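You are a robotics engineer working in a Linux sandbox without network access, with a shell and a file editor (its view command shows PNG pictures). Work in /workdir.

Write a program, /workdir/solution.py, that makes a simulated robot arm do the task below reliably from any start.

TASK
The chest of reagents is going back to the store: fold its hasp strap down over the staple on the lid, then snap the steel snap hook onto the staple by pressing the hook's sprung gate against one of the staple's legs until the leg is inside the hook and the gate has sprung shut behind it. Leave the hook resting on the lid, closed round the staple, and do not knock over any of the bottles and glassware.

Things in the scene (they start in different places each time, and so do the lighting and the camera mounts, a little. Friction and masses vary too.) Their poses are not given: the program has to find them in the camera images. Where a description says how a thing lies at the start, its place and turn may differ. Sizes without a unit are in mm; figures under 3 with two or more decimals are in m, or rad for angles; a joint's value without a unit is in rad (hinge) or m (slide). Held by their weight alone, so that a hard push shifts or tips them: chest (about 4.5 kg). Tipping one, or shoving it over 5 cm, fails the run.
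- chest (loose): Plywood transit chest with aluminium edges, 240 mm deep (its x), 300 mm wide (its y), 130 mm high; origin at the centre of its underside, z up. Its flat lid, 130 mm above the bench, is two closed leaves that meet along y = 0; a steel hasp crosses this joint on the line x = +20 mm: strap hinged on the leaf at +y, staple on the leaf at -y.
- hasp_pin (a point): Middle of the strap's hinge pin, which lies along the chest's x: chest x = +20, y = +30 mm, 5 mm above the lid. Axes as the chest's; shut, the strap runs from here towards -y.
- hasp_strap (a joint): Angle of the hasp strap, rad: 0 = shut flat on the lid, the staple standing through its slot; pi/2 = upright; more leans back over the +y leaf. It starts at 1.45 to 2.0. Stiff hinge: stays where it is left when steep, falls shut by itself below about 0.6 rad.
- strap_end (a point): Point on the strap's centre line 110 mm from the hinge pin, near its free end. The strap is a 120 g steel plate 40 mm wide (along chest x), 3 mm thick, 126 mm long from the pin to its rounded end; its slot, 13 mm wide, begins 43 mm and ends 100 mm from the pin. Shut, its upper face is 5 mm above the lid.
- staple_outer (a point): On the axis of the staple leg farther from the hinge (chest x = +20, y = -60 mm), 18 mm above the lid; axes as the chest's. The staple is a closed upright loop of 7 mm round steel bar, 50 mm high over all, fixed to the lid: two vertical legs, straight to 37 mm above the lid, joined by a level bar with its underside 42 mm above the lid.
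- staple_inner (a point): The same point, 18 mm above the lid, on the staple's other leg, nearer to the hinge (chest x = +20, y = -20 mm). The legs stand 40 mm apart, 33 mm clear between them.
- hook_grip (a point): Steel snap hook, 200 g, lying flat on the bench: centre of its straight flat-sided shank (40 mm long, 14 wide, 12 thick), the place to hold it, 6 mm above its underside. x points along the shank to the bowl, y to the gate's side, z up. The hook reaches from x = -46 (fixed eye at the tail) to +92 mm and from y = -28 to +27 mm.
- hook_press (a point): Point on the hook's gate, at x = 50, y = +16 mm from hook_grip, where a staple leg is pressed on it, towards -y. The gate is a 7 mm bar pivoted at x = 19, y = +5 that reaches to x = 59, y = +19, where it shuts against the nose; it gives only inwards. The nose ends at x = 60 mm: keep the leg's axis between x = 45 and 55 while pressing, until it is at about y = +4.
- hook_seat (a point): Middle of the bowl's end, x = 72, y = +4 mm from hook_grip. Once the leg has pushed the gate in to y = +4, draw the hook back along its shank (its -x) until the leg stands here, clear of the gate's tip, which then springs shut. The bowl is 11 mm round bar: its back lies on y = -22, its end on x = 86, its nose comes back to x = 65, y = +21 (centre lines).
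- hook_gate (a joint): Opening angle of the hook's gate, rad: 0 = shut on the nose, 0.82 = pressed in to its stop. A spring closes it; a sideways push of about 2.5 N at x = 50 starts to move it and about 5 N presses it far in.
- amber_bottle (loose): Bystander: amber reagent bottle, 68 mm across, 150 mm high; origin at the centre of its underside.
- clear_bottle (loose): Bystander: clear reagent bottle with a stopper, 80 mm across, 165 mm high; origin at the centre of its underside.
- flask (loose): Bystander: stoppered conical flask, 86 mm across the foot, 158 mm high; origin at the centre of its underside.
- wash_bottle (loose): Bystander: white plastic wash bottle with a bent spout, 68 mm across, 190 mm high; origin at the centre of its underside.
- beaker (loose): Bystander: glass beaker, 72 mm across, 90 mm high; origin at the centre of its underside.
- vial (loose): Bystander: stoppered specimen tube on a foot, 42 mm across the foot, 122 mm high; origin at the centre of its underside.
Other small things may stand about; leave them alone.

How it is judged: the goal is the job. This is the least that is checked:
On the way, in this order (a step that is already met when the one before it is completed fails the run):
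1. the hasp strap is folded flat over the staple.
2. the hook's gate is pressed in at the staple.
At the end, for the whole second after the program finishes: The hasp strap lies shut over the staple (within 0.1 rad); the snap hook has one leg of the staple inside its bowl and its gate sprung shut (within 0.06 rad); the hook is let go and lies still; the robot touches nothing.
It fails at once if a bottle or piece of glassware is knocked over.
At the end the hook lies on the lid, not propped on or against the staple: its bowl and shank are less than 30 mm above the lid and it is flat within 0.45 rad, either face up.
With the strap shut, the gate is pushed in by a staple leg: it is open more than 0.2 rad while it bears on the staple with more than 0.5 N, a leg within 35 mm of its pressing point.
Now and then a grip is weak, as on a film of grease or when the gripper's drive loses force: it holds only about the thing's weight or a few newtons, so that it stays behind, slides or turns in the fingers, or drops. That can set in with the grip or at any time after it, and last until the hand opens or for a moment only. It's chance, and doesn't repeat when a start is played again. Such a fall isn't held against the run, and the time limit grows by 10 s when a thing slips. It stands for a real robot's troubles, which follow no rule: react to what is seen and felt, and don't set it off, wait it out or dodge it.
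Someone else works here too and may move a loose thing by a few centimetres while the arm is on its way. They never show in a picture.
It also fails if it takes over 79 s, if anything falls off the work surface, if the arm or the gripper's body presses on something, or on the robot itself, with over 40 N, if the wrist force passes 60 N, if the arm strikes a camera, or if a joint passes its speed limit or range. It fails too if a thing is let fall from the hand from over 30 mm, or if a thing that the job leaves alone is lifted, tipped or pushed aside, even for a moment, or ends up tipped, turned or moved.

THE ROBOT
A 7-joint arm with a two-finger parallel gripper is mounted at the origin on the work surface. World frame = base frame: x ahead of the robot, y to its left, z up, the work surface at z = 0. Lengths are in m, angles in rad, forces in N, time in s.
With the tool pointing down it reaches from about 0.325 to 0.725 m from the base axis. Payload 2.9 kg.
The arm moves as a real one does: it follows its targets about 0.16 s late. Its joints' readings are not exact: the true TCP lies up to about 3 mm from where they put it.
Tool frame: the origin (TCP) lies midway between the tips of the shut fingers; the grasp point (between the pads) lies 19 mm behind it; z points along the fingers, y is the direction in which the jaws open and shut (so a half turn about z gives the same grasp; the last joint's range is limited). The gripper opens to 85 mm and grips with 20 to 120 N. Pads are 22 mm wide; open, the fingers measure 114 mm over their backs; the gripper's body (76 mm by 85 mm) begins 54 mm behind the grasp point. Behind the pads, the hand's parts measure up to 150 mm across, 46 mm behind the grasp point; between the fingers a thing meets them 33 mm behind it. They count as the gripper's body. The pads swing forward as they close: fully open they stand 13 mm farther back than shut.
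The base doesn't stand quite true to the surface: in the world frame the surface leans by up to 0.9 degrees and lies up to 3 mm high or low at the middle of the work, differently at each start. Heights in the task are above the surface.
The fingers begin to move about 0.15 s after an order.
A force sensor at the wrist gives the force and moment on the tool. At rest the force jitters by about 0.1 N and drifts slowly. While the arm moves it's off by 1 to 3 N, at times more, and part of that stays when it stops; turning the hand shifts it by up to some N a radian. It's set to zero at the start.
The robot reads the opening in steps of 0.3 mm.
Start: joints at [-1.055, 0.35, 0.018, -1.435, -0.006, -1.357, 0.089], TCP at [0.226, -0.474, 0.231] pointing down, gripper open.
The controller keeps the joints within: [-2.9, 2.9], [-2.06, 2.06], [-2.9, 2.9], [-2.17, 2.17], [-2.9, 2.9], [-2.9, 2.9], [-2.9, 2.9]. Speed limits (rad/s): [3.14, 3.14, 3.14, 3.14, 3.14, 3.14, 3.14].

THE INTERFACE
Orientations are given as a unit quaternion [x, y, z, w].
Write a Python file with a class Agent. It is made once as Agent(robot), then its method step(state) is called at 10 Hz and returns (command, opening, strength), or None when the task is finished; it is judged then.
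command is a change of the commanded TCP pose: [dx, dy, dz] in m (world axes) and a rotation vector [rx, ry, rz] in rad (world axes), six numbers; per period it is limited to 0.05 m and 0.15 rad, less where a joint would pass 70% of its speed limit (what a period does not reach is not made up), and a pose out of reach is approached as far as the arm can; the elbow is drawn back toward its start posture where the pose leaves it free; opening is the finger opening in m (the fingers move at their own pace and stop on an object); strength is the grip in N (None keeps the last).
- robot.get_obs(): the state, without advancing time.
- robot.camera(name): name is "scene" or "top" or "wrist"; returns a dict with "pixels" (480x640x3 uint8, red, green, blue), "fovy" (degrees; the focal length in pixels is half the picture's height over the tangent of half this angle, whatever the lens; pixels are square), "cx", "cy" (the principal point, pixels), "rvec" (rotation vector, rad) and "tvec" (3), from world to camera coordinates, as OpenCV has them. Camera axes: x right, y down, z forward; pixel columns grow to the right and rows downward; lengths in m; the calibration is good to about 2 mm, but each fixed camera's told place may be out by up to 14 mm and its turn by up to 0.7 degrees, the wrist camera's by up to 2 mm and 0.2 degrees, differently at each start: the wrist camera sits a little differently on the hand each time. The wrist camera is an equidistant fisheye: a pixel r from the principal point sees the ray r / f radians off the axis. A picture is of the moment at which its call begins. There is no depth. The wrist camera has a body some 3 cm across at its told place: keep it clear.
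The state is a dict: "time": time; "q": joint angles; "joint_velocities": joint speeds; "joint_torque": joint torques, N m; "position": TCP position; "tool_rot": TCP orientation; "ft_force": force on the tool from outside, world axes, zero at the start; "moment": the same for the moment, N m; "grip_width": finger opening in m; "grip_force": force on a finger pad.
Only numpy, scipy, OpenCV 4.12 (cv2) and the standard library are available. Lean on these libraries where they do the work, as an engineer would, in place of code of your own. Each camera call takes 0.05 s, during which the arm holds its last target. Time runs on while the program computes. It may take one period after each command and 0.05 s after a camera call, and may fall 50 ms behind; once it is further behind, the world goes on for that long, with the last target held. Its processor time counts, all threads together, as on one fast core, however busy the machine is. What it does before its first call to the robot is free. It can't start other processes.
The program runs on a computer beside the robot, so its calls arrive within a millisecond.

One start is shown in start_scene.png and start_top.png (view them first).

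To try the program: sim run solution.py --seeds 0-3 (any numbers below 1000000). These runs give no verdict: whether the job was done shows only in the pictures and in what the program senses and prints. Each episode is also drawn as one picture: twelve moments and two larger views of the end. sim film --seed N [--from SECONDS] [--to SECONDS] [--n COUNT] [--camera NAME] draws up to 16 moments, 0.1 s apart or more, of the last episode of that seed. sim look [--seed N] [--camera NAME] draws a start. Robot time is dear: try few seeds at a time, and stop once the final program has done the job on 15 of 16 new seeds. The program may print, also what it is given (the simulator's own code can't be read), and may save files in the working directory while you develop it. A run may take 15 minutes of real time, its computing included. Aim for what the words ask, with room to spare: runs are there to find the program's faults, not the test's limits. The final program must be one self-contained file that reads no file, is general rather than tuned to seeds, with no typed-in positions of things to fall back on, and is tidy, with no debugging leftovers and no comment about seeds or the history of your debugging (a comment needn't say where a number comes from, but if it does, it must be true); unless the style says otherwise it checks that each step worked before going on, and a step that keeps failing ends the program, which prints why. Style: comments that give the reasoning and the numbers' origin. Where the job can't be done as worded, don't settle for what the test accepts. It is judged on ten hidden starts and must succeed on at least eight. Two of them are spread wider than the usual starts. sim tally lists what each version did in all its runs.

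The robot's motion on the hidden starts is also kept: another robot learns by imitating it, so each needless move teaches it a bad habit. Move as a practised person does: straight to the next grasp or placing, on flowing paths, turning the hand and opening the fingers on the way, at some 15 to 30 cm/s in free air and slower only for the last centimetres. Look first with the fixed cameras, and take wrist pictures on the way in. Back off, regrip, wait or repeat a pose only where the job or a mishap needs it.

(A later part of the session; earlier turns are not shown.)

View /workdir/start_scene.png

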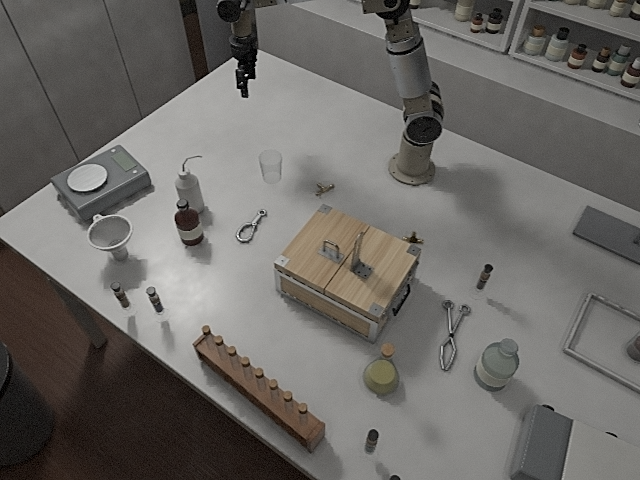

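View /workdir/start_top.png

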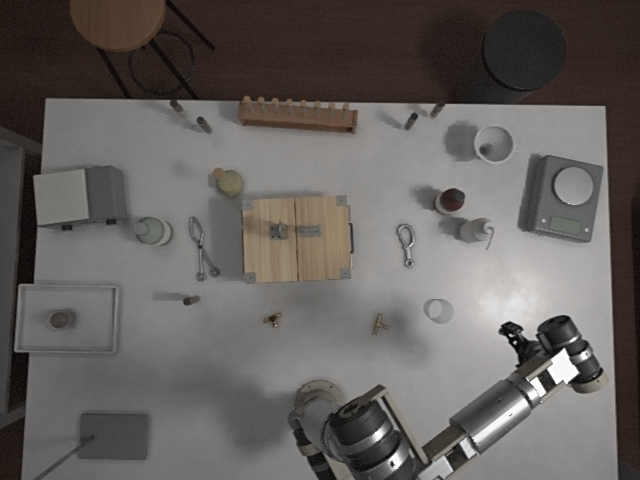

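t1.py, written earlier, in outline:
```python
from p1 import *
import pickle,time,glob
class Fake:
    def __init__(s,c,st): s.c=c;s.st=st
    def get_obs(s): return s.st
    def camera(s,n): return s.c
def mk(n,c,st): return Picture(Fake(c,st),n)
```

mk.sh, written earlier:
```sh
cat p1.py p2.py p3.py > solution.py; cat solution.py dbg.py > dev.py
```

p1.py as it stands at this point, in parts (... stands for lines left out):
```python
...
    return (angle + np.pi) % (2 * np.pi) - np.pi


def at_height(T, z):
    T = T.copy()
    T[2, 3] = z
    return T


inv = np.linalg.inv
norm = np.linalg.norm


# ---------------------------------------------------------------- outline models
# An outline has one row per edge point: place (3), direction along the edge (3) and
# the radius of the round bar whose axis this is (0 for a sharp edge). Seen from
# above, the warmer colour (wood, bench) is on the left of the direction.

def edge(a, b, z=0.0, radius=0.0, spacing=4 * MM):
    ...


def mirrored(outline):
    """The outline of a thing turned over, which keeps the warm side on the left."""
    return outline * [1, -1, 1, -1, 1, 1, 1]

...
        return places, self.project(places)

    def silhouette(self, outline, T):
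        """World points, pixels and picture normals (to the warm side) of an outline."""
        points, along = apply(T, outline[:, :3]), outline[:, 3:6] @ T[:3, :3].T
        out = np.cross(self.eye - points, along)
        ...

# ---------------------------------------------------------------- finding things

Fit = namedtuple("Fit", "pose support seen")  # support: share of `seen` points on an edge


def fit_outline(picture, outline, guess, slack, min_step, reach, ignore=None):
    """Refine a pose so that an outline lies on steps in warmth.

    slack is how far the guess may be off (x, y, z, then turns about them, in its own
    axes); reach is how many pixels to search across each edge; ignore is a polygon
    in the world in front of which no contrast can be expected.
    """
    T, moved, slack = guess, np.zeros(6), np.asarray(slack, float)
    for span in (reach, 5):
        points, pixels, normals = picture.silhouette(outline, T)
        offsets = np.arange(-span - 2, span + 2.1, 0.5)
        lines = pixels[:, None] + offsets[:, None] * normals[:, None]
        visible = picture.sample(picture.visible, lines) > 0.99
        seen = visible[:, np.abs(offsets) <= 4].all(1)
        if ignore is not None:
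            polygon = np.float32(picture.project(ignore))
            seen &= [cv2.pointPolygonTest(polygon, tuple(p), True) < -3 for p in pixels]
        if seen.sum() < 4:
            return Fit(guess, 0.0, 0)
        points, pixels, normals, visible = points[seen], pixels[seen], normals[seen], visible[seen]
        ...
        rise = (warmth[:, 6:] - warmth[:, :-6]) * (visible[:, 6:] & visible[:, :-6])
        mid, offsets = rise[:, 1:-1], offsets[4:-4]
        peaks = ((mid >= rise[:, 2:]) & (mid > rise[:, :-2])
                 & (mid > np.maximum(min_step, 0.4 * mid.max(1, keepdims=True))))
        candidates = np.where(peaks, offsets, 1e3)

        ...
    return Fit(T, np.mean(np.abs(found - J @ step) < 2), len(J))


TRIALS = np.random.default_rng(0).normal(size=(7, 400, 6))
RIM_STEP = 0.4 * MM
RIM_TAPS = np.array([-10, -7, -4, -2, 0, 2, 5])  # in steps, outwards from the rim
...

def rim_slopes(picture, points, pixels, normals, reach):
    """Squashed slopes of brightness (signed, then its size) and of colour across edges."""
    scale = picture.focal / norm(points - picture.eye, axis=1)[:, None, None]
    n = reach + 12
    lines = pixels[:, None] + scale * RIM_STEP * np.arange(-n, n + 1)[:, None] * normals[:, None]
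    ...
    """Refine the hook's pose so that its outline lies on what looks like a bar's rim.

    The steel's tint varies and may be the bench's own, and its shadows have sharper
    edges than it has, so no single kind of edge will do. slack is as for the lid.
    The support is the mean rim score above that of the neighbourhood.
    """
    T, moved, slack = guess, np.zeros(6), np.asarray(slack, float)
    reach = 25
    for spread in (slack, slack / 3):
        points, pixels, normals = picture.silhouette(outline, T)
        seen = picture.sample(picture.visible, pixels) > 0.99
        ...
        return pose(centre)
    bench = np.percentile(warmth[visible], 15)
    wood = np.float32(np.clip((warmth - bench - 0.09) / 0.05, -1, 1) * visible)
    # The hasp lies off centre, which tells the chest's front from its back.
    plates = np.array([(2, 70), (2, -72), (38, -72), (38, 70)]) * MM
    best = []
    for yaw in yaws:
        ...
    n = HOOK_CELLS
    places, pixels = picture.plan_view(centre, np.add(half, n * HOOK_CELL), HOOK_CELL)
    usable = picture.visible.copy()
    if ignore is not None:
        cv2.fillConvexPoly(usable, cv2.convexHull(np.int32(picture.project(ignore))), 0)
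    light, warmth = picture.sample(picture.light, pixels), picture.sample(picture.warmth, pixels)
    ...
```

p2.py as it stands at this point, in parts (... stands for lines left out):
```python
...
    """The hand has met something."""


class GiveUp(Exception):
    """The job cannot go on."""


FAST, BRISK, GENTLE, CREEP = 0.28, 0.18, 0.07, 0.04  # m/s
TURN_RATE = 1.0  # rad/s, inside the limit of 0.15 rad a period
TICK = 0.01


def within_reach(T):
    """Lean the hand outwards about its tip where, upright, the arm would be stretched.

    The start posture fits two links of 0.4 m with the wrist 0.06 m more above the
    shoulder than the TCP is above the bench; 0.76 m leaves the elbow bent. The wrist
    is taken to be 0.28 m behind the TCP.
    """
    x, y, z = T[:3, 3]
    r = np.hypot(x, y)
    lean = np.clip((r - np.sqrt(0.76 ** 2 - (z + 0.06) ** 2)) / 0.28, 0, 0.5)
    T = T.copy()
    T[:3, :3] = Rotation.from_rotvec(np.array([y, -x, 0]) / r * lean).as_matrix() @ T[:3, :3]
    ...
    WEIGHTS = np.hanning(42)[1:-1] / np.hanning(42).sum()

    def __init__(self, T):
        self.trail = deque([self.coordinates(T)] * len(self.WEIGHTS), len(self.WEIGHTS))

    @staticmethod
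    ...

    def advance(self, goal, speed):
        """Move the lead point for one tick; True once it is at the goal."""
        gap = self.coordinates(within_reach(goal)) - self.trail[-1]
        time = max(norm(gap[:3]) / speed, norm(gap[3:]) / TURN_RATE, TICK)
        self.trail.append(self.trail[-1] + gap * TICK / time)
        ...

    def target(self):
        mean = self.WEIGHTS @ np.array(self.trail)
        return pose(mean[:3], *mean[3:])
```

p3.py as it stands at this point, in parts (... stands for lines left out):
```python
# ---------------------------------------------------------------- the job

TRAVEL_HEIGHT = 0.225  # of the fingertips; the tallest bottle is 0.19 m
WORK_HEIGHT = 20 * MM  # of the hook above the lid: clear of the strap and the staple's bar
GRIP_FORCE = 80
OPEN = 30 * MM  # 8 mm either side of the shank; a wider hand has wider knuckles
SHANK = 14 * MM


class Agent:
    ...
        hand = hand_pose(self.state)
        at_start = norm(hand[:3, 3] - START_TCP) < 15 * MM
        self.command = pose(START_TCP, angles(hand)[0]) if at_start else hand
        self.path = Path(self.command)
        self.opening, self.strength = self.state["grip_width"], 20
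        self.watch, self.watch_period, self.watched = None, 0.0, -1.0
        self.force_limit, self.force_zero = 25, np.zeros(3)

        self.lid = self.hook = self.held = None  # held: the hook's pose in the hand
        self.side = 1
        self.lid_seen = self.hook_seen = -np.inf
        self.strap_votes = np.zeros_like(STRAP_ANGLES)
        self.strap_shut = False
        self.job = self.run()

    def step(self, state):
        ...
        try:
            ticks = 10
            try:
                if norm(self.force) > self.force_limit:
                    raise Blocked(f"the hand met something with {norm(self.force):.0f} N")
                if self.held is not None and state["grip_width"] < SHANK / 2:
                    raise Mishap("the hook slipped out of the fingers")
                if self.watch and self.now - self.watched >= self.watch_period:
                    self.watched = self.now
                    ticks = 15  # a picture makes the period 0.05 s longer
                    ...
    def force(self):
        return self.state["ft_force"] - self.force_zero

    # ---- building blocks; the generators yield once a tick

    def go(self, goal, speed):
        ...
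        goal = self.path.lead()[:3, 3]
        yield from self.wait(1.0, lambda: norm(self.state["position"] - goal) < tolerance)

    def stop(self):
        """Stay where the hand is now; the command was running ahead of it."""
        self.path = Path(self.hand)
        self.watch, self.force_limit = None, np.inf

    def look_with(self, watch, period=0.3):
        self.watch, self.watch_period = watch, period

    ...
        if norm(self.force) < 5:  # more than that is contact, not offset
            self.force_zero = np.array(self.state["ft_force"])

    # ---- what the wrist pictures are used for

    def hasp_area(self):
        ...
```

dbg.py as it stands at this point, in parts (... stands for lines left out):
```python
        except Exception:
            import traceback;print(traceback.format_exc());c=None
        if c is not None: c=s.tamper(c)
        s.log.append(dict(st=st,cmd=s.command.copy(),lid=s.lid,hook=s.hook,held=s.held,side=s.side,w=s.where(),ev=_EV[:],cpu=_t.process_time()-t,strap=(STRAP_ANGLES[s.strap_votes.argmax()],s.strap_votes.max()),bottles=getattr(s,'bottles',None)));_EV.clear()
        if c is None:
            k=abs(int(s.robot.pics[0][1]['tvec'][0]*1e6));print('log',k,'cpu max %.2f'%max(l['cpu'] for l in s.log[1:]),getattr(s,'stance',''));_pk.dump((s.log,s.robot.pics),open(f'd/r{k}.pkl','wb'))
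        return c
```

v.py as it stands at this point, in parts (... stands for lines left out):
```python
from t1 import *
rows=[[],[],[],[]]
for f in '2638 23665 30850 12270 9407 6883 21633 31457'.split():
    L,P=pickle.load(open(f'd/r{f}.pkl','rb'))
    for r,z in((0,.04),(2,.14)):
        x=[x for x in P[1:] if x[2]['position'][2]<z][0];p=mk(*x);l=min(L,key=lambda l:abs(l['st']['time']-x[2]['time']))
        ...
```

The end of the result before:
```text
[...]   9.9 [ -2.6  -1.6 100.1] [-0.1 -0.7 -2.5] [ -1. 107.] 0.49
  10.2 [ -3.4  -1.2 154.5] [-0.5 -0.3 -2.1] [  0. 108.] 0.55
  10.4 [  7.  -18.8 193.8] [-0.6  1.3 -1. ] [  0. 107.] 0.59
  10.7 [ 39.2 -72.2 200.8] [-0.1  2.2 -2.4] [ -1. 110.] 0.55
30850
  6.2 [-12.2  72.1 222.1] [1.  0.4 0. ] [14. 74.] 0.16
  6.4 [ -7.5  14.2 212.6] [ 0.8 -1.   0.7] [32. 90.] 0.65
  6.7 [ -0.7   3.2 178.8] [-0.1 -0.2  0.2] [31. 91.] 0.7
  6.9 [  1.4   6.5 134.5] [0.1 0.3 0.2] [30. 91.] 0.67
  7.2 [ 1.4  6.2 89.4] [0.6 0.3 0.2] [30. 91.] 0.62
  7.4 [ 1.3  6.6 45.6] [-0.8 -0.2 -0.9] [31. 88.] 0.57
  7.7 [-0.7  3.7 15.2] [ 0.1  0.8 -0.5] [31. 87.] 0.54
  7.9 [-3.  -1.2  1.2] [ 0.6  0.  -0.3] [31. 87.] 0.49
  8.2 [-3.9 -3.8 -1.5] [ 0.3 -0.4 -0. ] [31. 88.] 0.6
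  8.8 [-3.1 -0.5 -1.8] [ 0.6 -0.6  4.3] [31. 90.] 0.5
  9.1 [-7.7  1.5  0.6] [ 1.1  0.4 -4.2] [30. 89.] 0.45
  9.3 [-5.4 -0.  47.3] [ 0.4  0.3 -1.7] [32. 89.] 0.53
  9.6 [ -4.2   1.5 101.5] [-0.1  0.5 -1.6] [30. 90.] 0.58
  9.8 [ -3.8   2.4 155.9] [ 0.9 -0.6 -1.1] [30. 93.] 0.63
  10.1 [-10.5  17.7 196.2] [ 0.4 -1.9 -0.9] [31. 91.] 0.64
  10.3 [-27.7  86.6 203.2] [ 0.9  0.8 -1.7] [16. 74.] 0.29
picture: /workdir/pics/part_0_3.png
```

```bash
cd /workdir; python3 - <<'E'
s=open('p1.py').read()
a=s.index('Fit = namedtuple');b=s.index("        points, pixels, normals = picture.silhouette(outline, T)")
s=s[:a]+'''Fit = namedtuple("Fit", "pose support seen")  # seen: number of outline points in view


def fit_lid(picture, outline, guess):
    """Refine the lid's pose so that its outline lies on the steps in warmth round the wood.

    The support is the share of the points in view that end up on such a step.
    """
    # How far the guess may be off: x, y, z, then turns about them.
    slack = np.array([0.02, 0.02, 0.003, 0.012, 0.012, 0.1])
    T, moved = level(guess), np.zeros(6)
    for span in (12, 5):  # pixels searched across each edge
'''+s[b:]
a=s.index("        if ignore is not None:\n            polygon");b=s.index("        if seen.sum() < 4")
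s=s[:a]+s[b:]
s=s.replace("np.maximum(min_step,","np.maximum(0.04,")
s=s.replace("def at_height",'''def level(T):
    return pose(T[:3, 3], angles(T)[0])


def apart(A, B):
    """Horizontal distance between two poses."""
    return norm((A - B)[:2, 3])


def at_height''')
s=s.replace("\n\ninv = np.linalg.inv\nnorm = np.linalg.norm\n","").replace("MM = 1e-3\n","inv, norm = np.linalg.inv, np.linalg.norm\nMM = 1e-3\n")
s=s.replace('''slack is as for the lid.
    The support is the mean rim score above that of the neighbourhood.''','''slack is how far the guess
    may be off: x, y, z, then turns about them. The support is the mean rim score above
    that of the neighbourhood: in sample pictures 2.4 to 4.8 on the hook (down to 1.8
    when blurred by motion), about 1 beside it.''')
s=s.replace("TRIALS = np.random.default_rng(0).normal(size=(7, 400, 6))","TRIALS = np.random.default_rng(0).normal(size=(7, 400, 6))  # rounds, poses, freedoms")
s=s.replace("    # The hasp lies off centre, which tells the chest's front from its back.\n    plates = np.array([(2, 70), (2, -72), (38, -72), (38, 70)]) * MM","    plates = np.array([(2, 70), (2, -72), (38, -72), (38, 70)]) * MM  # of hinge and staple")
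s=s.replace("above, the warmer colour (wood, bench) is on the left of the direction.","above, the wood, or whatever surrounds the hook, is on the left of the direction.")
s=s.replace("which keeps the warm side on the left","with the surroundings still on the left").replace("(to the warm side)","(to the left)")
open('p1.py','w').write(s)

s=open('p2.py').read()
s='''# ---------------------------------------------------------------- room for the hand

def grasp_pose(aside, twist, lean):
    """The hand in the hook's frame.

    It is 3 mm behind the shank's middle, so that the pads miss the gate's boss, and
    its tips are 4.5 mm above the bench, more if a lean lowers their corners.
    """
    return pose([-3 * MM, aside, (8 * abs(lean) - 1.5) * MM], twist, lean)


def hand_corners(opening):
    """The hand's outermost points: fingertips, finger joints, knuckles, body and camera.

    The knuckles span 150 mm fully open and, as measured, 136 mm at 30 mm opening.
    """
    half = opening / MM / 2
    quarter = [(11, half + 8, 0), (19, half + 25, 45), (11, 64 + 0.26 * half, 70),
               (11, 64 + 0.26 * half, 95), (38, 10, 80), (28, 38, 80), (38, 10, 130), (28, 38, 130)]
    corners = [(x * i, y * j, z) for (x, y, z), i, j in product(quarter, (1, -1), (1, -1))]
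    return np.array(corners + [(85, 8, 125), (85, 38, 125), (55, 38, 125)]) * MM


Grasp = namedtuple("Grasp", "pose opening corners effort")


def grasp_choices(side):
    """Ways to take the shank, the plain one first.

    The hand may stand aside or twisted, since the closing fingers slide the hook into
    line; and it may lean about the jaws' axis, which leaves the pads square to it.
    """
    choices = []
    for aside, twist, lean in product(np.arange(-20, 21, 5) * MM, np.linspace(-0.45, 0.45, 7),
                                      np.linspace(-0.25, 0.25, 5)):
        T, outline = grasp_pose(aside, twist, lean), sided(HOOK_OUTLINE, side)
        x, y, _ = apply(inv(T), outline[:, :3]).T
        needed = (np.abs(y) + outline[:, 6])[np.abs(x) < 13 * MM].max()
        if needed < 28 * MM:  # opened wider, the pads swing up too far to catch the shank
            opening = 2 * (needed + 7 * MM)
            effort = 0.5 * abs(aside) / MM + 25 * abs(twist) + 20 * abs(lean)
            choices.append(Grasp(T, opening, apply(T, hand_corners(opening)), effort))
    return sorted(choices, key=lambda choice: choice.effort)


GRASPS = {side: grasp_choices(side) for side in (1, -1)}
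STAPLE_LINE = np.linspace(LEG[1], LEG[-1], 5)[:, :2]


def clearance(points, lid, vessels):
    """Horizontal distance of world points from chest, staple and (kind, foot) vessels."""
    local = apply(inv(lid), points)
    # The chest's handles stand about 18 mm out from its ends.
    outside = np.abs(local[..., :2]) - LID_HALF - [4 * MM, 18 * MM]
    chest = norm(np.maximum(outside, 0), axis=-1) + np.minimum(outside.max(-1), 0)
    staple = norm(local[..., None, :2] - STAPLE_LINE, axis=-1).min(-1) - 4 * MM
    gaps = [np.select([local[..., 2] < -3 * MM, local[..., 2] < STAPLE_TOP], [chest, staple], 1)]
    for kind, foot in vessels:
        bottom, top, height = VESSELS[kind]
        radius = np.interp(points[..., 2] - foot[2], [0, height], [bottom, top])
        gaps.append(norm((points - foot)[..., :2], axis=-1) - radius)
    return np.min(gaps, 0)


def choose_grasp(hook, side, lid, vessels):
    """The plainest grasp that leaves 14 mm all round, or comes nearest, and its room.

    14 mm covers the error in a vessel's place and the arm's sway, about 5 mm each.
    """
    choices = GRASPS[side]
    room = clearance(apply(hook, [c.corners for c in choices]), lid, vessels).min(1)
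    if hook[2, 3] < LID_HEIGHT / 2:
        # On the bench the hook itself must not be swept against anything.
        bowl = np.c_[BOWL * [1, side], np.zeros(len(BOWL))]
        swept = apply(hook, [apply(c.pose, bowl) * [1, 1, 0] for c in choices])
        room = np.minimum(room, clearance(swept, lid, vessels).min(1))
    best = np.argmin(3 * np.maximum(14 - room / MM, 0) + [c.effort for c in choices])
    return choices[best], room[best]


class VesselMap:
    """The bottles and glassware round the hook, gathered from pictures on the way in."""
    GRID = np.array([(x, y, 0) for x in range(-110, 151, 5) for y in range(-140, 141, 5)
                     if 55 < np.hypot(x - np.clip(x, -10, 60), y) and np.hypot(x - 20, y) < 150]) * MM

    def __init__(self, hook):
        self.centre, self.feet = hook, apply(level(hook), self.GRID)
        self.views, self.found = [], []

    def add(self, picture, bench_height):
        self.feet[:, 2] = bench_height
        self.views.append(vessel_evidence(picture, self.feet))
        # The three best views count: a vessel may be hidden or blurred in the others.
        # In sample runs vessels reached 0.2 to 0.6 and clutter about 0.2 at most.
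        evidence = np.sort(self.views, 0)[-3:].sum(0) / 3
        self.found = []
        while evidence.max() > 0.2:
            kind, i = np.unravel_index(evidence.argmax(), evidence.shape)
            self.found.append((kind, self.feet[i].copy()))
            evidence[:, norm(self.feet - self.feet[i], axis=1) < 60 * MM] = 0


'''+s
s=s.replace('''class GiveUp''','''class Slipped(Mishap):
    """The hook is no longer held as it was taken."""


class GiveUp''')
s=s.replace("0.28, 0.18, 0.07, 0.04","0.28, 0.18, 0.07, 0.035")
open('p2.py','w').write(s)

s=open('p3.py').read()
a=s.index("    # ---- what the wrist pictures")
s=s[:a]+'''    # ---- where things are

    def over_lid(self, T):
        return (np.abs(apply(inv(self.lid), T[:3, 3])[:2]) < LID_HALF).all()

    def above_lid(self, T):
        return apply(inv(self.lid), T[:3, 3])[2]

    def leg_in_hook(self):
        """The staple leg's x and y in the hook's frame, in mm, y towards the gate."""
        return apply(inv(self.hook) @ self.lid, LEG[self.side])[:2] * [1, self.side] / MM

    def threaded(self):
        """Is the leg within the ring of bowl and gate, having come in by the gate?"""
        ring = np.float32(np.vstack([BOWL, GATE[::-1]]) / MM)
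        return (self.gate_pressed and self.above_lid(self.hook) < STAPLE_TOP
                and cv2.pointPolygonTest(ring, tuple(self.leg_in_hook()), False) > 0)

    def finished(self):
        """Has the hook just been seen lying flat on the lid, shut round the leg?"""
        return (self.held is None and self.now - self.hook_seen < 0.6 and self.threaded()
                and self.gate_shut and self.above_lid(self.hook) < 20 * MM
                and self.hook[2, 2] > np.cos(0.3))

    def behind_strap(self, angle, gap=0.0, aside=0.0):
        """Hand pose with the shut fingertips on the back of the strap standing at angle.

        They bear 115 mm from the pin, between the slot and the end; each is 8 mm thick.
        """
        r = 115 * MM
        return self.lid @ pose(PIN + [aside, 8 * MM + gap - r * np.cos(angle), r * np.sin(angle)])

    def at_leg(self, x, y, height=WORK_HEIGHT):
        """Pose of the hook level over the lid with the leg at (x, y) mm in its frame."""
        leg = LEG[self.side]
        return self.lid @ pose([leg[0] - x * MM, leg[1] - self.side * y * MM, height])

    # ---- what the wrist pictures are used for

    def see_lid(self, picture):
        """Follow the lid; if it is not where it was, someone may have moved the chest."""
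        if norm((picture.eye - self.lid[:3, 3])[:2]) > 0.24:
            return False  # from farther off the chest's sides are taken for its lid
        outline = SHUT_LID_OUTLINE if self.strap_shut else LID_OUTLINE
        fit = fit_lid(picture, outline, self.lid)
        if fit.support < 0.8:
            yaws = angles(self.lid)[0] + np.linspace(-0.3, 0.3, 11)
            other = fit_lid(picture, outline, match_lid(picture, self.lid[:3, 3], 0.08, yaws))
            if other.support > fit.support + 0.1:
                fit = other
        if fit.support < 0.65 or fit.seen < 80:
            return False
        self.lid, self.lid_seen = fit.pose, self.now
        return True

    def see_open_strap(self, picture):
        # From one viewpoint two angles can look alike; summed along the way they do not.
        if self.see_lid(picture) and norm((picture.eye - self.lid[:3, 3])[:2]) < 0.16:
            self.strap_votes += np.maximum(strap_evidence(picture, self.lid), 0) ** 2

    def see_strap_fall(self, picture):
        self.see_lid(picture)
        evidence = strap_evidence(picture, self.lid)
        if STRAP_ANGLES[evidence.argmax()] < 0.1 and evidence.max() > 0.3:
            self.strap_shut = True

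    def see_gate(self, picture):
        # In sample pictures a shut gate scored 2.8 or more here, a pressed one 1.1 or less.
        gate = fit_hook(picture, sided(GATE_OUTLINE, self.side), self.hook, [0.5 * MM] * 6)
        self.gate_shut = gate.support > 1.8

    def see_lying_hook(self, picture):
        """Follow the hook, searching round about if it is not where it was."""
        outline = sided(HOOK_OUTLINE, self.side)
        on_lid = self.above_lid(self.hook) > -20 * MM
        slack = PROPPED_SLACK if on_lid else FLAT_SLACK
        fit = fit_hook(picture, outline, self.hook if on_lid else level(self.hook), slack)
        if fit.support < SURE:
            yaws = HOOK_YAWS[np.abs(wrap(HOOK_YAWS - angles(self.hook)[0])) < 0.8]
            centre = apply(self.hook, [*HOOK_MIDDLE, 0])
            guess = match_hook(picture, centre, 0.09, yaws, [self.side])[0][1]
            fit = max(fit, fit_hook(picture, outline, guess, slack), key=lambda f: f.support)
        if fit.support < LIKELY or fit.seen < 50:
            return False
        self.hook, self.hook_seen = fit.pose, self.now
        if on_lid:
            self.see_gate(picture)
        return True

    def see_way_to_hook(self, picture):
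        """Keep the hook's pose, its neighbours and the choice of grasp up to date."""
        if norm((picture.eye - self.hook[:3, 3])[:2]) > 0.22:
            return
        before, known = self.hook, self.now - self.hook_seen < 1.0
        if not self.see_lying_hook(picture):
            return
        height = picture.hand[2, 3] - self.hook[2, 3]
        if height > 0.12:
            if not self.over_lid(self.hook):
                if not self.vessels.views or apart(self.vessels.centre, self.hook) > 50 * MM:
                    self.vessels = VesselMap(self.hook)
                self.vessels.add(picture, self.hook[2, 3] - HOOK_REST)
            self.plan_grasp()
        elif known and apart(before, self.hook) > 8 * MM:
            raise Mishap("the hook was moved just as the hand came down")

    def measure_grip(self, picture):
        """Fit the hook in the fingers; if it is not as taken, try it swung bowl down."""
        outline = sided(BODY_OUTLINE, self.side)
        fit = fit_hook(picture, outline, picture.hand @ self.taken, HELD_SLACK)
        if fit.support < SURE:
            for droop in np.arange(0.3, 1.6, 0.3):
                guess = picture.hand @ pose(pitch=droop) @ self.taken
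                other = fit_hook(picture, outline, guess, HELD_SLACK)
                if other.seen > 30 and other.support > max(fit.support + 0.3, LIKELY):
                    fit = other
        if fit.support < LIKELY - 0.2:
            return False
        self.hook, self.held = fit.pose, inv(picture.hand) @ fit.pose
        return True

    def see_held_hook(self, picture):
        self.see_lid(picture)
        if not self.measure_grip(picture):
            raise Slipped("the hook is out of its place in the fingers")
        # The fit itself scatters by up to about 0.08 rad and 2 mm.
        change = inv(self.taken) @ self.held
        if np.abs(angles(change)).max() > 0.2 or norm(change[:3, 3]) > 9 * MM:
            raise Slipped("the hook has shifted in the fingers")

    def see_gate_on_leg(self, picture):
        self.see_held_hook(picture)
        self.see_gate(picture)
        if not self.gate_shut and self.leg_in_hook()[1] < 18:
            self.gate_pressed = True
        # The chest slides at little more than the gate's force: never go on pushing it.
        if apart(self.at_leg(0, 0), self.leg_aimed_at) > 5 * MM:
            raise Mishap("the chest moved as the hook came up to the staple")

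    def see_result(self, picture):
        self.see_lid(picture)
        self.see_lying_hook(picture)

    # ---- the steps

    def run(self):
        top = Picture(self.robot, "top")
        # The chest stands with its x away from the robot, give or take a quarter turn.
        self.lid = match_lid(top, [*WORK_CENTRE, LID_HEIGHT], WORK_HALF, np.arange(-1.55, 1.6, 0.1))
        _, self.hook, self.side = self.hook_candidates(top, WORK_CENTRE, WORK_HALF, False, [1])[0]
        self.vessels = VesselMap(self.hook)
        yield from self.persist("folding the strap", self.fold_strap, self.clear_strap, 4)
        yield from self.persist("fitting the hook", self.fit_hook_on_staple, self.regain_hook, 9)
        print("Done: the strap is shut and the hook lies closed round the staple.")

    def persist(self, name, step, recover, tries):
        for attempt in range(tries):
            try:
                if attempt:
                    yield from self.ease_off()
                    yield from recover()
                yield from step()
                return
            except Mishap as mishap:
                print(f"{self.now:.1f} s, {name}: {mishap}.")
                self.mishap = mishap
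                self.stop()
        raise GiveUp(f"{name} failed {tries} times")

    def fold_strap(self):
        """Pass the strap on the robot's side, turn in behind it and push it over."""
        first_try = self.mishap is None

        def angle():
            # Until it has been seen, allow for the farthest that it may lean back.
            votes = self.strap_votes * (STRAP_ANGLES > (1.3 if first_try else -1))
            return STRAP_ANGLES[votes.argmax()] if votes.max() > 0.15 else 2.0

        self.opening = 0.0
        self.strap_votes[:] = 0
        self.look_with(self.see_open_strap)
        self.guard(20)
        yield from self.go(lambda: self.behind_strap(np.pi / 2, -20 * MM, -60 * MM), FAST)
        if not first_try:
            yield from self.wait(0.8)
            if angle() < 0.1:
                self.strap_shut = True
                return
        yield from self.go(lambda: self.behind_strap(max(angle(), 0.7), 30 * MM, -48 * MM), BRISK)
        yield from self.confirm(lambda: self.now - self.lid_seen < 0.6, "the lid is not in view")
        yield from self.go(lambda: self.behind_strap(max(angle(), 0.7), 30 * MM), BRISK)
        self.look_with(self.see_lid)
        for a in np.linspace(max(angle(), 0.7), 0.7, 7):
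            yield from self.go(lambda: self.behind_strap(a), 0.14)

        # It falls by itself below 0.6 rad; at 0.5 the tips are still 10 mm above the staple.
        self.look_with(self.see_strap_fall, 0)
        yield from self.go(lambda: self.behind_strap(0.5), 0.1)
        if not first_try:  # a stiffer hinge: follow it farther down, beside the staple
            for a in (0.5, 0.2):
                yield from self.go(lambda: self.behind_strap(a, aside=-21 * MM), GENTLE)
        yield from self.wait(0.25)  # or the rounding of the path would cut the push short
        yield from self.rise_to(TRAVEL_HEIGHT - 5 * MM, GENTLE)
        yield from self.confirm(lambda: self.strap_shut, "the strap did not fall shut")

    def fit_hook_on_staple(self):
        if self.finished():
            yield from self.withdraw()
            return
        if self.held is None:
            yield from self.pick_hook()
        if not self.threaded():
            yield from self.bring_hook()
        yield from self.snap_hook()
        yield from self.let_go()
        yield from self.withdraw()

    def plan_grasp(self):
        self.grasp, self.room = choose_grasp(self.hook, self.side, self.lid, self.vessels.found)
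        self.opening = self.grasp.opening

    def pick_hook(self):
        def grasp(above=0.0):
            yaw, pitch, _ = angles(self.hook)
            return pose(self.hook[:3, 3] + [0, 0, above], yaw, pitch) @ self.grasp.pose

        self.plan_grasp()
        self.look_with(self.see_way_to_hook)
        self.guard(20)
        distance = apart(self.hand, grasp())
        if distance > 30 * MM or self.hand[2, 3] > TRAVEL_HEIGHT - 40 * MM:
            # Over the glassware, then straight down between it.
            yield from self.rise_to(TRAVEL_HEIGHT - 5 * MM)
            yield from self.go(lambda: at_height(grasp(), TRAVEL_HEIGHT), FAST)
            yield from self.confirm(lambda: self.now - self.hook_seen < 1.0,
                                    "the hook is not where it was thought to be")
            yield from self.go(lambda: grasp(min(0.1, TRAVEL_HEIGHT - self.hook[2, 3])), BRISK)
        elif distance > 4 * MM or abs(angles(inv(self.hand) @ grasp())[0]) > 0.15:
            yield from self.rise_to(self.hook[2, 3] + 20 * MM)
        if self.room < -5 * MM:
            raise Mishap("there is no room for the hand beside the hook")
        if self.path.lead()[2, 3] > self.hook[2, 3] + 15 * MM:
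            yield from self.go(lambda: grasp(25 * MM), BRISK)
        self.guard(12)
        yield from self.go(grasp, GENTLE)
        yield from self.arrive(4 * MM)  # the rest is covered before the fingers move

        self.look_with(None)
        self.guard(40)
        self.opening, self.strength = 0.0, GRIP_FORCE
        yield from self.wait(1.2, lambda: self.state["grip_width"] < SHANK + 2 * MM
                             and self.state["grip_force"] > GRIP_FORCE / 2)
        if not SHANK / 2 < self.state["grip_width"] < SHANK + 2 * MM:
            raise Mishap("the fingers did not close on the shank")
        # Closing has centred the shank between the pads and turned it into line.
        self.picked_at = self.hand
        middle = self.hand @ pose([3 * MM, 0, 0])
        self.hook = pose([*middle[:2, 3], self.hook[2, 3]], angles(self.hand)[0], angles(self.hook)[1])
        self.held = self.taken = inv(self.hand) @ self.hook

    def move_hook(self, x, y, speed, height=WORK_HEIGHT):
        yield from self.go(lambda: self.at_leg(x, y, height) @ inv(self.held), speed)

    def bring_hook(self):
        """Bring the gate opposite the leg, with 15 mm between the leg and the nose."""
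        self.gate_pressed = False
        self.look_with(self.see_held_hook)
        self.guard(25)
        x, y = self.leg_in_hook()
        turn = angles(inv(self.lid) @ self.hook)[0]
        if self.above_lid(self.hook) > 0 and 0 < x < 110 and 12 < y < 80 and abs(turn) < 0.3:
            # Already beside the staple: get the nose clear of the leg before lining up.
            yield from self.move_hook(x, max(y, 38), GENTLE)
            yield from self.move_hook(49, 38, GENTLE)
        else:
            yield from self.rise_to(CARRY_HEIGHT, 0.22)
            yield from self.move_hook(49, 45, FAST, CARRY_HEIGHT - LID_HEIGHT)
            yield from self.confirm(lambda: self.now - self.lid_seen < 0.6, "the lid is not in view")
            self.guard(15)
            yield from self.move_hook(49, 45, 0.11)

    def snap_hook(self):
        """Press the gate in on the leg, draw the leg into the bowl and lower the hook."""
        self.leg_aimed_at = self.at_leg(0, 0)
        self.look_with(self.see_gate_on_leg, 0)
        self.guard(15)  # the gate needs about 5 N
        if not self.threaded():
            yield from self.move_hook(49, 25, 0.05)
        if not self.threaded() or self.leg_in_hook()[0] < 55:
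            # The rounding of the corner takes back the 1 mm by which this passes y = 4.
            yield from self.move_hook(50, 3, CREEP)
        yield from self.move_hook(72.5, 3, CREEP)
        # The bowl comes to rest on the strap: 5 mm, plus its bar's radius.
        yield from self.move_hook(72.5, 3, CREEP, 11 * MM)
        yield from self.arrive(3 * MM)
        yield from self.confirm(lambda: self.gate_shut and self.threaded(),
                                "the gate has not shut behind the leg")

    def let_go(self):
        self.look_with(None)
        self.held, self.opening = None, SHANK + 16 * MM
        yield from self.wait(1.0, lambda: self.state["grip_width"] > SHANK + 2 * MM)

    def withdraw(self):
        self.look_with(self.see_result)
        self.guard(25)
        yield from self.rise_to(self.lid[2, 3] + 60 * MM)
        yield from self.arrive(10 * MM)
        yield from self.confirm(self.finished, "the hook does not lie closed round the staple")

    # ---- after a mishap

    def ease_off(self):
        """Come to rest, giving way by 5 mm to whatever the hand has met."""
        if isinstance(self.mishap, Blocked):
            away = pose(5 * MM * self.force / norm(self.force)) @ self.hand
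            yield from self.go(lambda: away, BRISK)
        yield from self.wait(0.3)

    def clear_strap(self):
        """Lift the fingers over the strap and come round to its side again."""
        height = self.lid[2, 3] + STRAP_LENGTH + 25 * MM
        self.look_with(self.see_lid)
        yield from self.rise_to(height)
        yield from self.go(
            lambda: at_height(self.behind_strap(np.pi / 2, -20 * MM, -60 * MM), height), BRISK)

    def regain_hook(self):
        """Carry on with a sound grip; otherwise put the hook down and see where it lies."""
        if self.held is not None:
            picture = Picture(self.robot, "wrist")
            if not isinstance(self.mishap, Slipped):
                self.see_held_hook(picture)
                return
            self.measure_grip(picture)
            self.held = None
            yield from self.put_hook_down()
        if self.opening < SHANK:
            yield from self.let_go()
            yield from self.wait(0.3)  # for the hook to settle
        yield from self.find_hook()

    def put_hook_down(self):
        """Lay a slipping hook on the nearest place known to be free, unless it falls first."""
        hand = self.hand
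        if self.over_lid(hand) and self.above_lid(hand) < 35 * MM:
            rest = at_height(hand, self.lid[2, 3] + 9 * MM)
        else:
            rest = min(pose([0, 0, 2 * MM]) @ self.picked_at,
                       self.at_leg(100, 20, 11 * MM) @ inv(self.taken), key=lambda T: apart(T, hand))
        droop = np.clip(np.arctan2(-self.hook[2, 0], self.hook[2, 2]), 0, np.pi / 2)
        way = []
        if apart(rest, hand) > 30 * MM:
            height = max(hand[2, 3], LID_HEIGHT + STAPLE_TOP + 10 * MM + HOOK_REACH * np.sin(droop))
            way = [(at_height(hand, height), FAST), (at_height(rest, height), FAST)]
        else:
            droop = min(droop, np.arcsin(np.clip((hand - rest)[2, 3] / HOOK_REACH, 0, 1)))
        # A hanging hook lands on its bowl and is laid flat by drawing the hand back and down.
        for i, a in enumerate(np.linspace(droop, 0, 6)):
            shift = HOOK_REACH * np.array([0.6 * (1 - np.cos(a)), 0, np.sin(a)])
            T = pose(level(rest)[:3, :3] @ shift) @ rest
            if i == 0 and (way or hand[2, 3] > T[2, 3] + 20 * MM):
                way.append((pose([0, 0, 20 * MM]) @ T, BRISK))
            way.append((T, GENTLE))
        self.force_limit = 25
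        try:
            for T, speed in way:
                if speed == GENTLE:
                    self.strength = 20  # the lightest grip lets the shank turn in the pads
                for _ in self.go(lambda: T, speed):
                    if self.state["grip_width"] < SHANK / 2:
                        self.stop()
                        return
                    yield
            yield from self.arrive(4 * MM)
        except Blocked:
            self.stop()
        self.hook = rest @ self.taken

    def hook_candidates(self, picture, centre, half, on_lid, sides=(1, -1)):
        """Matches of the hook lying on the lid, or else on the bench, best first."""
        # The hasp's steel on the lid, and the whole chest on the bench, only mislead.
        shape = HASP if on_lid else 1.08 * WOOD
        ignore = apply(self.lid, np.c_[shape, np.zeros(len(shape))])
        height = self.lid[2, 3] + HOOK_REST - (0 if on_lid else LID_HEIGHT)
        found = match_hook(picture, [*centre, height], half, HOOK_YAWS, sides, ignore)
        return [f for f in found if self.over_lid(f[1] @ pose([*HOOK_MIDDLE, 0])) == on_lid]

    def search_below(self):
        """Look for the hook, either face up, in all that the wrist camera sees."""
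        picture = Picture(self.robot, "wrist")
        self.see_lid(picture)
        guesses = []
        if self.hook[2, 3] < 25 * MM or abs(self.above_lid(self.hook)) < 25 * MM:
            guesses.append((self.hook, self.side))
        for on_lid in (False, True):
            if not on_lid or picture.hand[2, 3] > LID_HEIGHT - 10 * MM:
                found = self.hook_candidates(picture, picture.eye[:2], 0.24, on_lid)
                guesses += [f[1:] for f in found[:6]]
        fits = [(fit_hook(picture, sided(HOOK_OUTLINE, side), T, PROPPED_SLACK), side)
                for T, side in guesses]
        fits = [(fit, side) for fit, side in fits if fit.support > SURE and fit.seen > 60]
        if fits:
            fit, self.side = max(fits, key=lambda f: f[0].support)
            self.hook, self.hook_seen = fit.pose, self.now
            self.see_gate(picture)
        return bool(fits)

    def search_from_afar(self, least):
        """Take the fixed cameras' best match, if it is good enough and not yet tried."""
        found = []
        for name in ("top", "scene"):
            picture = Picture(self.robot, name)
            for on_lid in (False, True):
                found += self.hook_candidates(picture, WORK_CENTRE, WORK_HALF, on_lid)
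        found = [f for f in found
                 if f[0] > least and all(apart(f[1], T) > 50 * MM for T in self.places_tried)]
        if found:
            _, self.hook, self.side = max(found, key=lambda f: f[0])
            self.hook_seen = -np.inf
            self.places_tried.append(self.hook)
        return bool(found)

    def find_hook(self):
        """Look from here, from higher up, with the fixed cameras, then with the arm aside."""
        if self.search_below():
            return
        if self.hand[2, 3] < TRAVEL_HEIGHT - 10 * MM:
            yield from self.rise_to(TRAVEL_HEIGHT)
            yield from self.arrive(5 * MM)
            if self.search_below():
                return
        # In sample top pictures the hook scored 0.68 or more, other things 0.62 or less.
        if self.search_from_afar(0.65):
            return
        self.guard(20)
        yield from self.go(lambda: self.home, FAST)
        yield from self.arrive(10 * MM)
        if not self.search_from_afar(0.5):
            raise GiveUp("the hook cannot be found")
'''
s=s.replace('''GRIP_FORCE = 80
OPEN = 30 * MM  # 8 mm either side of the shank; a wider hand has wider knuckles
SHANK = 14 * MM
''','''GRIP_FORCE = 70  # ample against the gate's 5 N at 50 mm from pads 22 mm wide
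SHANK = 14 * MM
# The part of the bench that the fixed cameras search: all that the arm reaches ahead.
WORK_CENTRE, WORK_HALF = (0.52, 0.0), (0.27, 0.62)

# How far a guess of the hook's pose may be off, and the supports of fit_hook() to trust.
FLAT_SLACK = [4 * MM, 4 * MM, 5 * MM, 0.003, 0.003, 0.05]
PROPPED_SLACK = [4 * MM, 4 * MM, 4 * MM, 0.06, 0.08, 0.05]
HELD_SLACK = [3.5 * MM, 2 * MM, 1.5 * MM, 0.005, 0.08, 0.03]
LIKELY, SURE = 1.7, 2.3
''').replace("WORK_HEIGHT = 20","CARRY_HEIGHT = 0.205  # of the hook: no higher than need be, in case it falls\nWORK_HEIGHT = 20")
a=s.index("        self.lid = self.hook = self.held");b=s.index("        self.job = self.run()")
s=s[:a]+'''        # What is known of the scene, and when it was last seen.
        self.lid = self.hook = self.vessels = self.leg_aimed_at = None
        self.side = 1  # -1 if a fall has turned the hook over
        self.lid_seen = self.hook_seen = -np.inf
        self.strap_votes = np.zeros_like(STRAP_ANGLES)
        self.strap_shut = self.gate_shut = self.gate_pressed = False
        # The chosen grasp, the room it leaves and the hand's pose when it closed.
        self.grasp = self.room = self.picked_at = None
        # The hook's pose in the hand: as it was taken, and now (None if not held).
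        self.taken = self.held = None
        self.mishap, self.places_tried = None, []
'''+s[b:]
s=s.replace("        self.path = Path(self.command)\n","        self.home, self.path = self.command.copy(), Path(self.command)\n")
s=s.replace('''                if self.held is not None and state["grip_width"] < SHANK / 2:
                    raise Mishap("the hook slipped out of the fingers")
''','').replace('''                if norm(self.force) > self.force_limit:
                    raise Blocked(f"the hand met something with {norm(self.force):.0f} N")
''','''                self.feel()
''')
s=s.replace("    # ---- building blocks",'''    def feel(self):
        if self.force_limit is None:  # already dealing with a mishap
            return
        if norm(self.force) > self.force_limit:
            raise Blocked(f"the hand met something with {norm(self.force):.0f} N")
        if self.held is not None:
            if self.state["grip_width"] < SHANK / 2:
                raise Slipped("the hook has slipped out of the fingers")
            if self.state["grip_force"] < GRIP_FORCE / 6:
                raise Slipped("the grip has lost its force")

    # ---- building blocks''')
s=s.replace("None, np.inf","None, None").replace("period=0.3","period=0.2")
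s=s.replace("    def stop(self)",'''    def rise_to(self, height, speed=BRISK):
        lead = self.path.lead()
        if lead[2, 3] < height:
            yield from self.go(lambda: at_height(lead, height), speed)

    def confirm(self, check, complaint):
        """Go straight on if check() holds; else give the pictures a second to show it."""
        yield from self.wait(1.0, check)
        if not check():
            raise Mishap(complaint)

    def stop(self)''')
open('p3.py','w').write(s)
s=open('p2.py').read()
s=s.replace("self.coordinates(within_reach(goal))","self.coordinates(goal)").replace("        return pose(mean[:3], *mean[3:])","        return within_reach(pose(mean[:3], *mean[3:]))")
s=s.replace("def within_reach(T):","def within_reach(T, sign=1):").replace("is taken to be 0.28 m behind the TCP.","is taken to be 0.28 m behind the TCP. A sign of -1 takes the lean out again.").replace("lean = np.clip(","lean = sign * np.clip(")
s=s.replace("        self.trail = deque([self.coordinates(T)] * len(self.WEIGHTS), len(self.WEIGHTS))","        start = self.coordinates(within_reach(T, -1))\n        self.trail = deque([start] * len(self.WEIGHTS), len(self.WEIGHTS))")
open('p2.py','w').write(s)
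s=open('dbg.py').read()
a=s.index("_A=Agent");b=s.index("class _R")
s=s[:a]+'''_A=Agent;_EV=[]
def _w(F):
    def g(p,o,*a):
        f=F(p,o,*a);_EV.append((len(o),round(float(f.support),2),f.seen));return f
    return g
fit_lid=_w(fit_lid);fit_hook=_w(fit_hook)
'''+s[b:]
s=s.replace("bottles=getattr(s,'bottles',None)","bottles=s.vessels.found").replace("getattr(s,'stance','')","'grasp',s.grasp and (np.r_[s.grasp.pose[1,3]*1e3,angles(s.grasp.pose)[:2],s.room*1e3].round(2).tolist()),'leg',s.leg_in_hook().round(),'z %.0f'%(s.above_lid(s.hook)*1e3)")
open('dbg.py','w').write(s)
E
cat > chk.py <<'E'
# did any vessel near the hook move between the way down and the way up?
from t1 import *
import sys
for f in sys.argv[1:]:
    L,P=pickle.load(open(f'd/r{f}.pkl','rb'));i=[k for k,l in enumerate(L) if l['held'] is not None]
    if not i: continue
    l=L[i[0]];t=l['st']['time'];o=[]
    for k,foot in l['bottles']:
        g=np.array([(x,y,0) for x in range(-16,17) for y in range(-16,17)])*MM;E=[0,0]
        for x in P[1:]:
            if x[0]=='wrist' and abs(x[2]['time']-t)<3 and .06<x[2]['position'][2]<.19: E[int(x[2]['time']>t)]+=vessel_evidence(mk(*x),foot+g)[k]
        o.append(f"kind {k} at {apply(inv(l['hook']),foot)[:2]*1e3} moved {(g[np.argmax(E[1])]-g[np.argmax(E[0])])[:2]*1e3}")
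    F={}
    for l in L: w=l['w'].split('.');w=w[2] if len(w)>2 and w[1][:3]=='fit' else w[min(1,len(w)-1)];F[w[:5]]=max(F.get(w[:5],0),round(norm(l['st']['ft_force'])))
    print(f,*o,F)
E
cat > go.sh <<'E'
sim run ${2:-dev.py} --seeds $1 > out.txt; grep -v -e drawn -e printed: out.txt | sed 's/(forces smoothed.*limit)//'; grep drawn out.txt | tail -1; python3 chk.py $(grep -o 'log [0-9]*' out.txt | cut -d' ' -f2)
E
sh mk.sh; python3 -c "import dev;print(len(dev.GRASPS[1]),len(dev.VesselMap.GRID),dev.GRASPS[1][0][:2])" && sh go.sh 2,3,8,19
```

```text
232 1954 (array([[ 1.00000000e+00,  5.55111512e-17,  0.00000000e+00,
        -3.00000000e-03],
       [-5.55111512e-17,  1.00000000e+00, -0.00000000e+00,
         0.00000000e+00],
       [-0.00000000e+00,  0.00000000e+00,  1.00000000e+00,
        -1.50000000e-03],
       [ 0.00000000e+00,  0.00000000e+00,  0.00000000e+00,
         1.00000000e+00]]), np.float64(0.028000000000000004))
seed 2: stopped at 17.20 s: the program stopped with an error, or used up its computing time (17.2 s, 0.05 s of it while the program computed)
  peaks : {'wrist_N': 7.84, 'joint_speed': 0.56}; upsets: ['chest was moved 19 mm at 12.9 s']
    Traceback (most recent call last):
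      File "/workdir/dev.py", line 1261, in step
        k=abs(int(s.robot.pics[0][1]['tvec'][0]*1e6));print('log',k,'cpu max %.2f'%max(l['cpu'] for l in s.log[1:]),'grasp',s.grasp and (np.r_[s.grasp.pose[1,3]*1e3,angles(s.grasp.pose)[:2],s.room*1e3].round(2).tolist()),'leg',s.leg_in_hook().round(),'z %.0f'%(s.above_lid(s.hook)*1e3));_pk.dump((s.log,s.robot.pics),open(f'd/r{k}.pkl','wb'))
                                                                                                                                                                                                                                                                                               ~~~~~~~~^^^^^^^^^^^^^^^^^^^^^^^^^^^^^^^^^^^^^^^^^^^^^^^
    OSError: [Errno 27] File too large
    13.1 s, fitting the hook: the chest moved as the hook came up to the staple.
    Done: the strap is shut and the hook lies closed round the staple.
    log 9407 cpu max 0.10 grasp [-20.0, -0.0, 0.0, 15.44] leg [72.  5.] z 9
seed 3: ran (16.85 s, 0.05 s of it while the program computed)
  peaks : {'wrist_N': 4.62, 'joint_speed': 0.8}; upsets: ['chest was moved 25 mm at 2.0 s']
    Done: the strap is shut and the hook lies closed round the staple.
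    log 6883 cpu max 0.07 grasp [-5.0, 0.3, -0.25, 15.91] leg [73.  3.] z 10
seed 8: ran (16.85 s, 0.05 s of it while the program computed)
  peaks : {'wrist_N': 4.61, 'joint_speed': 0.63}; upsets: ['chest was moved 16 mm at 11.3 s']
    11.4 s, fitting the hook: the chest moved as the hook came up to the staple.
    Done: the strap is shut and the hook lies closed round the staple.
    log 30850 cpu max 0.08 grasp [0.0, 0.15, -0.25, 15.9] leg [74.  3.] z 10
seed 19: stopped at 17.95 s: the program stopped with an error, or used up its computing time (17.95 s, 0.05 s of it while the program computed)
  peaks : {'wrist_N': 6.58, 'joint_speed': 0.46}
    Traceback (most recent call last):
      File "/workdir/dev.py", line 1261, in step
        k=abs(int(s.robot.pics[0][1]['tvec'][0]*1e6));print('log',k,'cpu max %.2f'%max(l['cpu'] for l in s.log[1:]),'grasp',s.grasp and (np.r_[s.grasp.pose[1,3]*1e3,angles(s.grasp.pose)[:2],s.room*1e3].round(2).tolist()),'leg',s.leg_in_hook().round(),'z %.0f'%(s.above_lid(s.hook)*1e3));_pk.dump((s.log,s.robot.pics),open(f'd/r{k}.pkl','wb'))
                                                                                                                                                                                                                                                                                               ~~~~~~~~^^^^^^^^^^^^^^^^^^^^^^^^^^^^^^^^^^^^^^^^^^^^^^^
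    OSError: [Errno 27] File too large
    9.2 s, fitting the hook: the hook has slipped out of the fingers.
    Done: the strap is shut and the hook lies closed round the staple.
    log 2638 cpu max 0.13 grasp [0.0, -0.0, -0.12, 17.28] leg [73.  2.] z 11
4 run
seed 19 drawn, picture: /workdir/pics/film_22_19.png
Traceback (most recent call last):
  File "/workdir/chk.py", line 5, in <module>
    L,P=pickle.load(open(f'd/r{f}.pkl','rb'));i=[k for k,l in enumerate(L) if l['held'] is not None]
        ~~~~~~~~~~~^^^^^^^^^^^^^^^^^^^^^^^^^^
_pickle.UnpicklingError: pickle data was truncated
```

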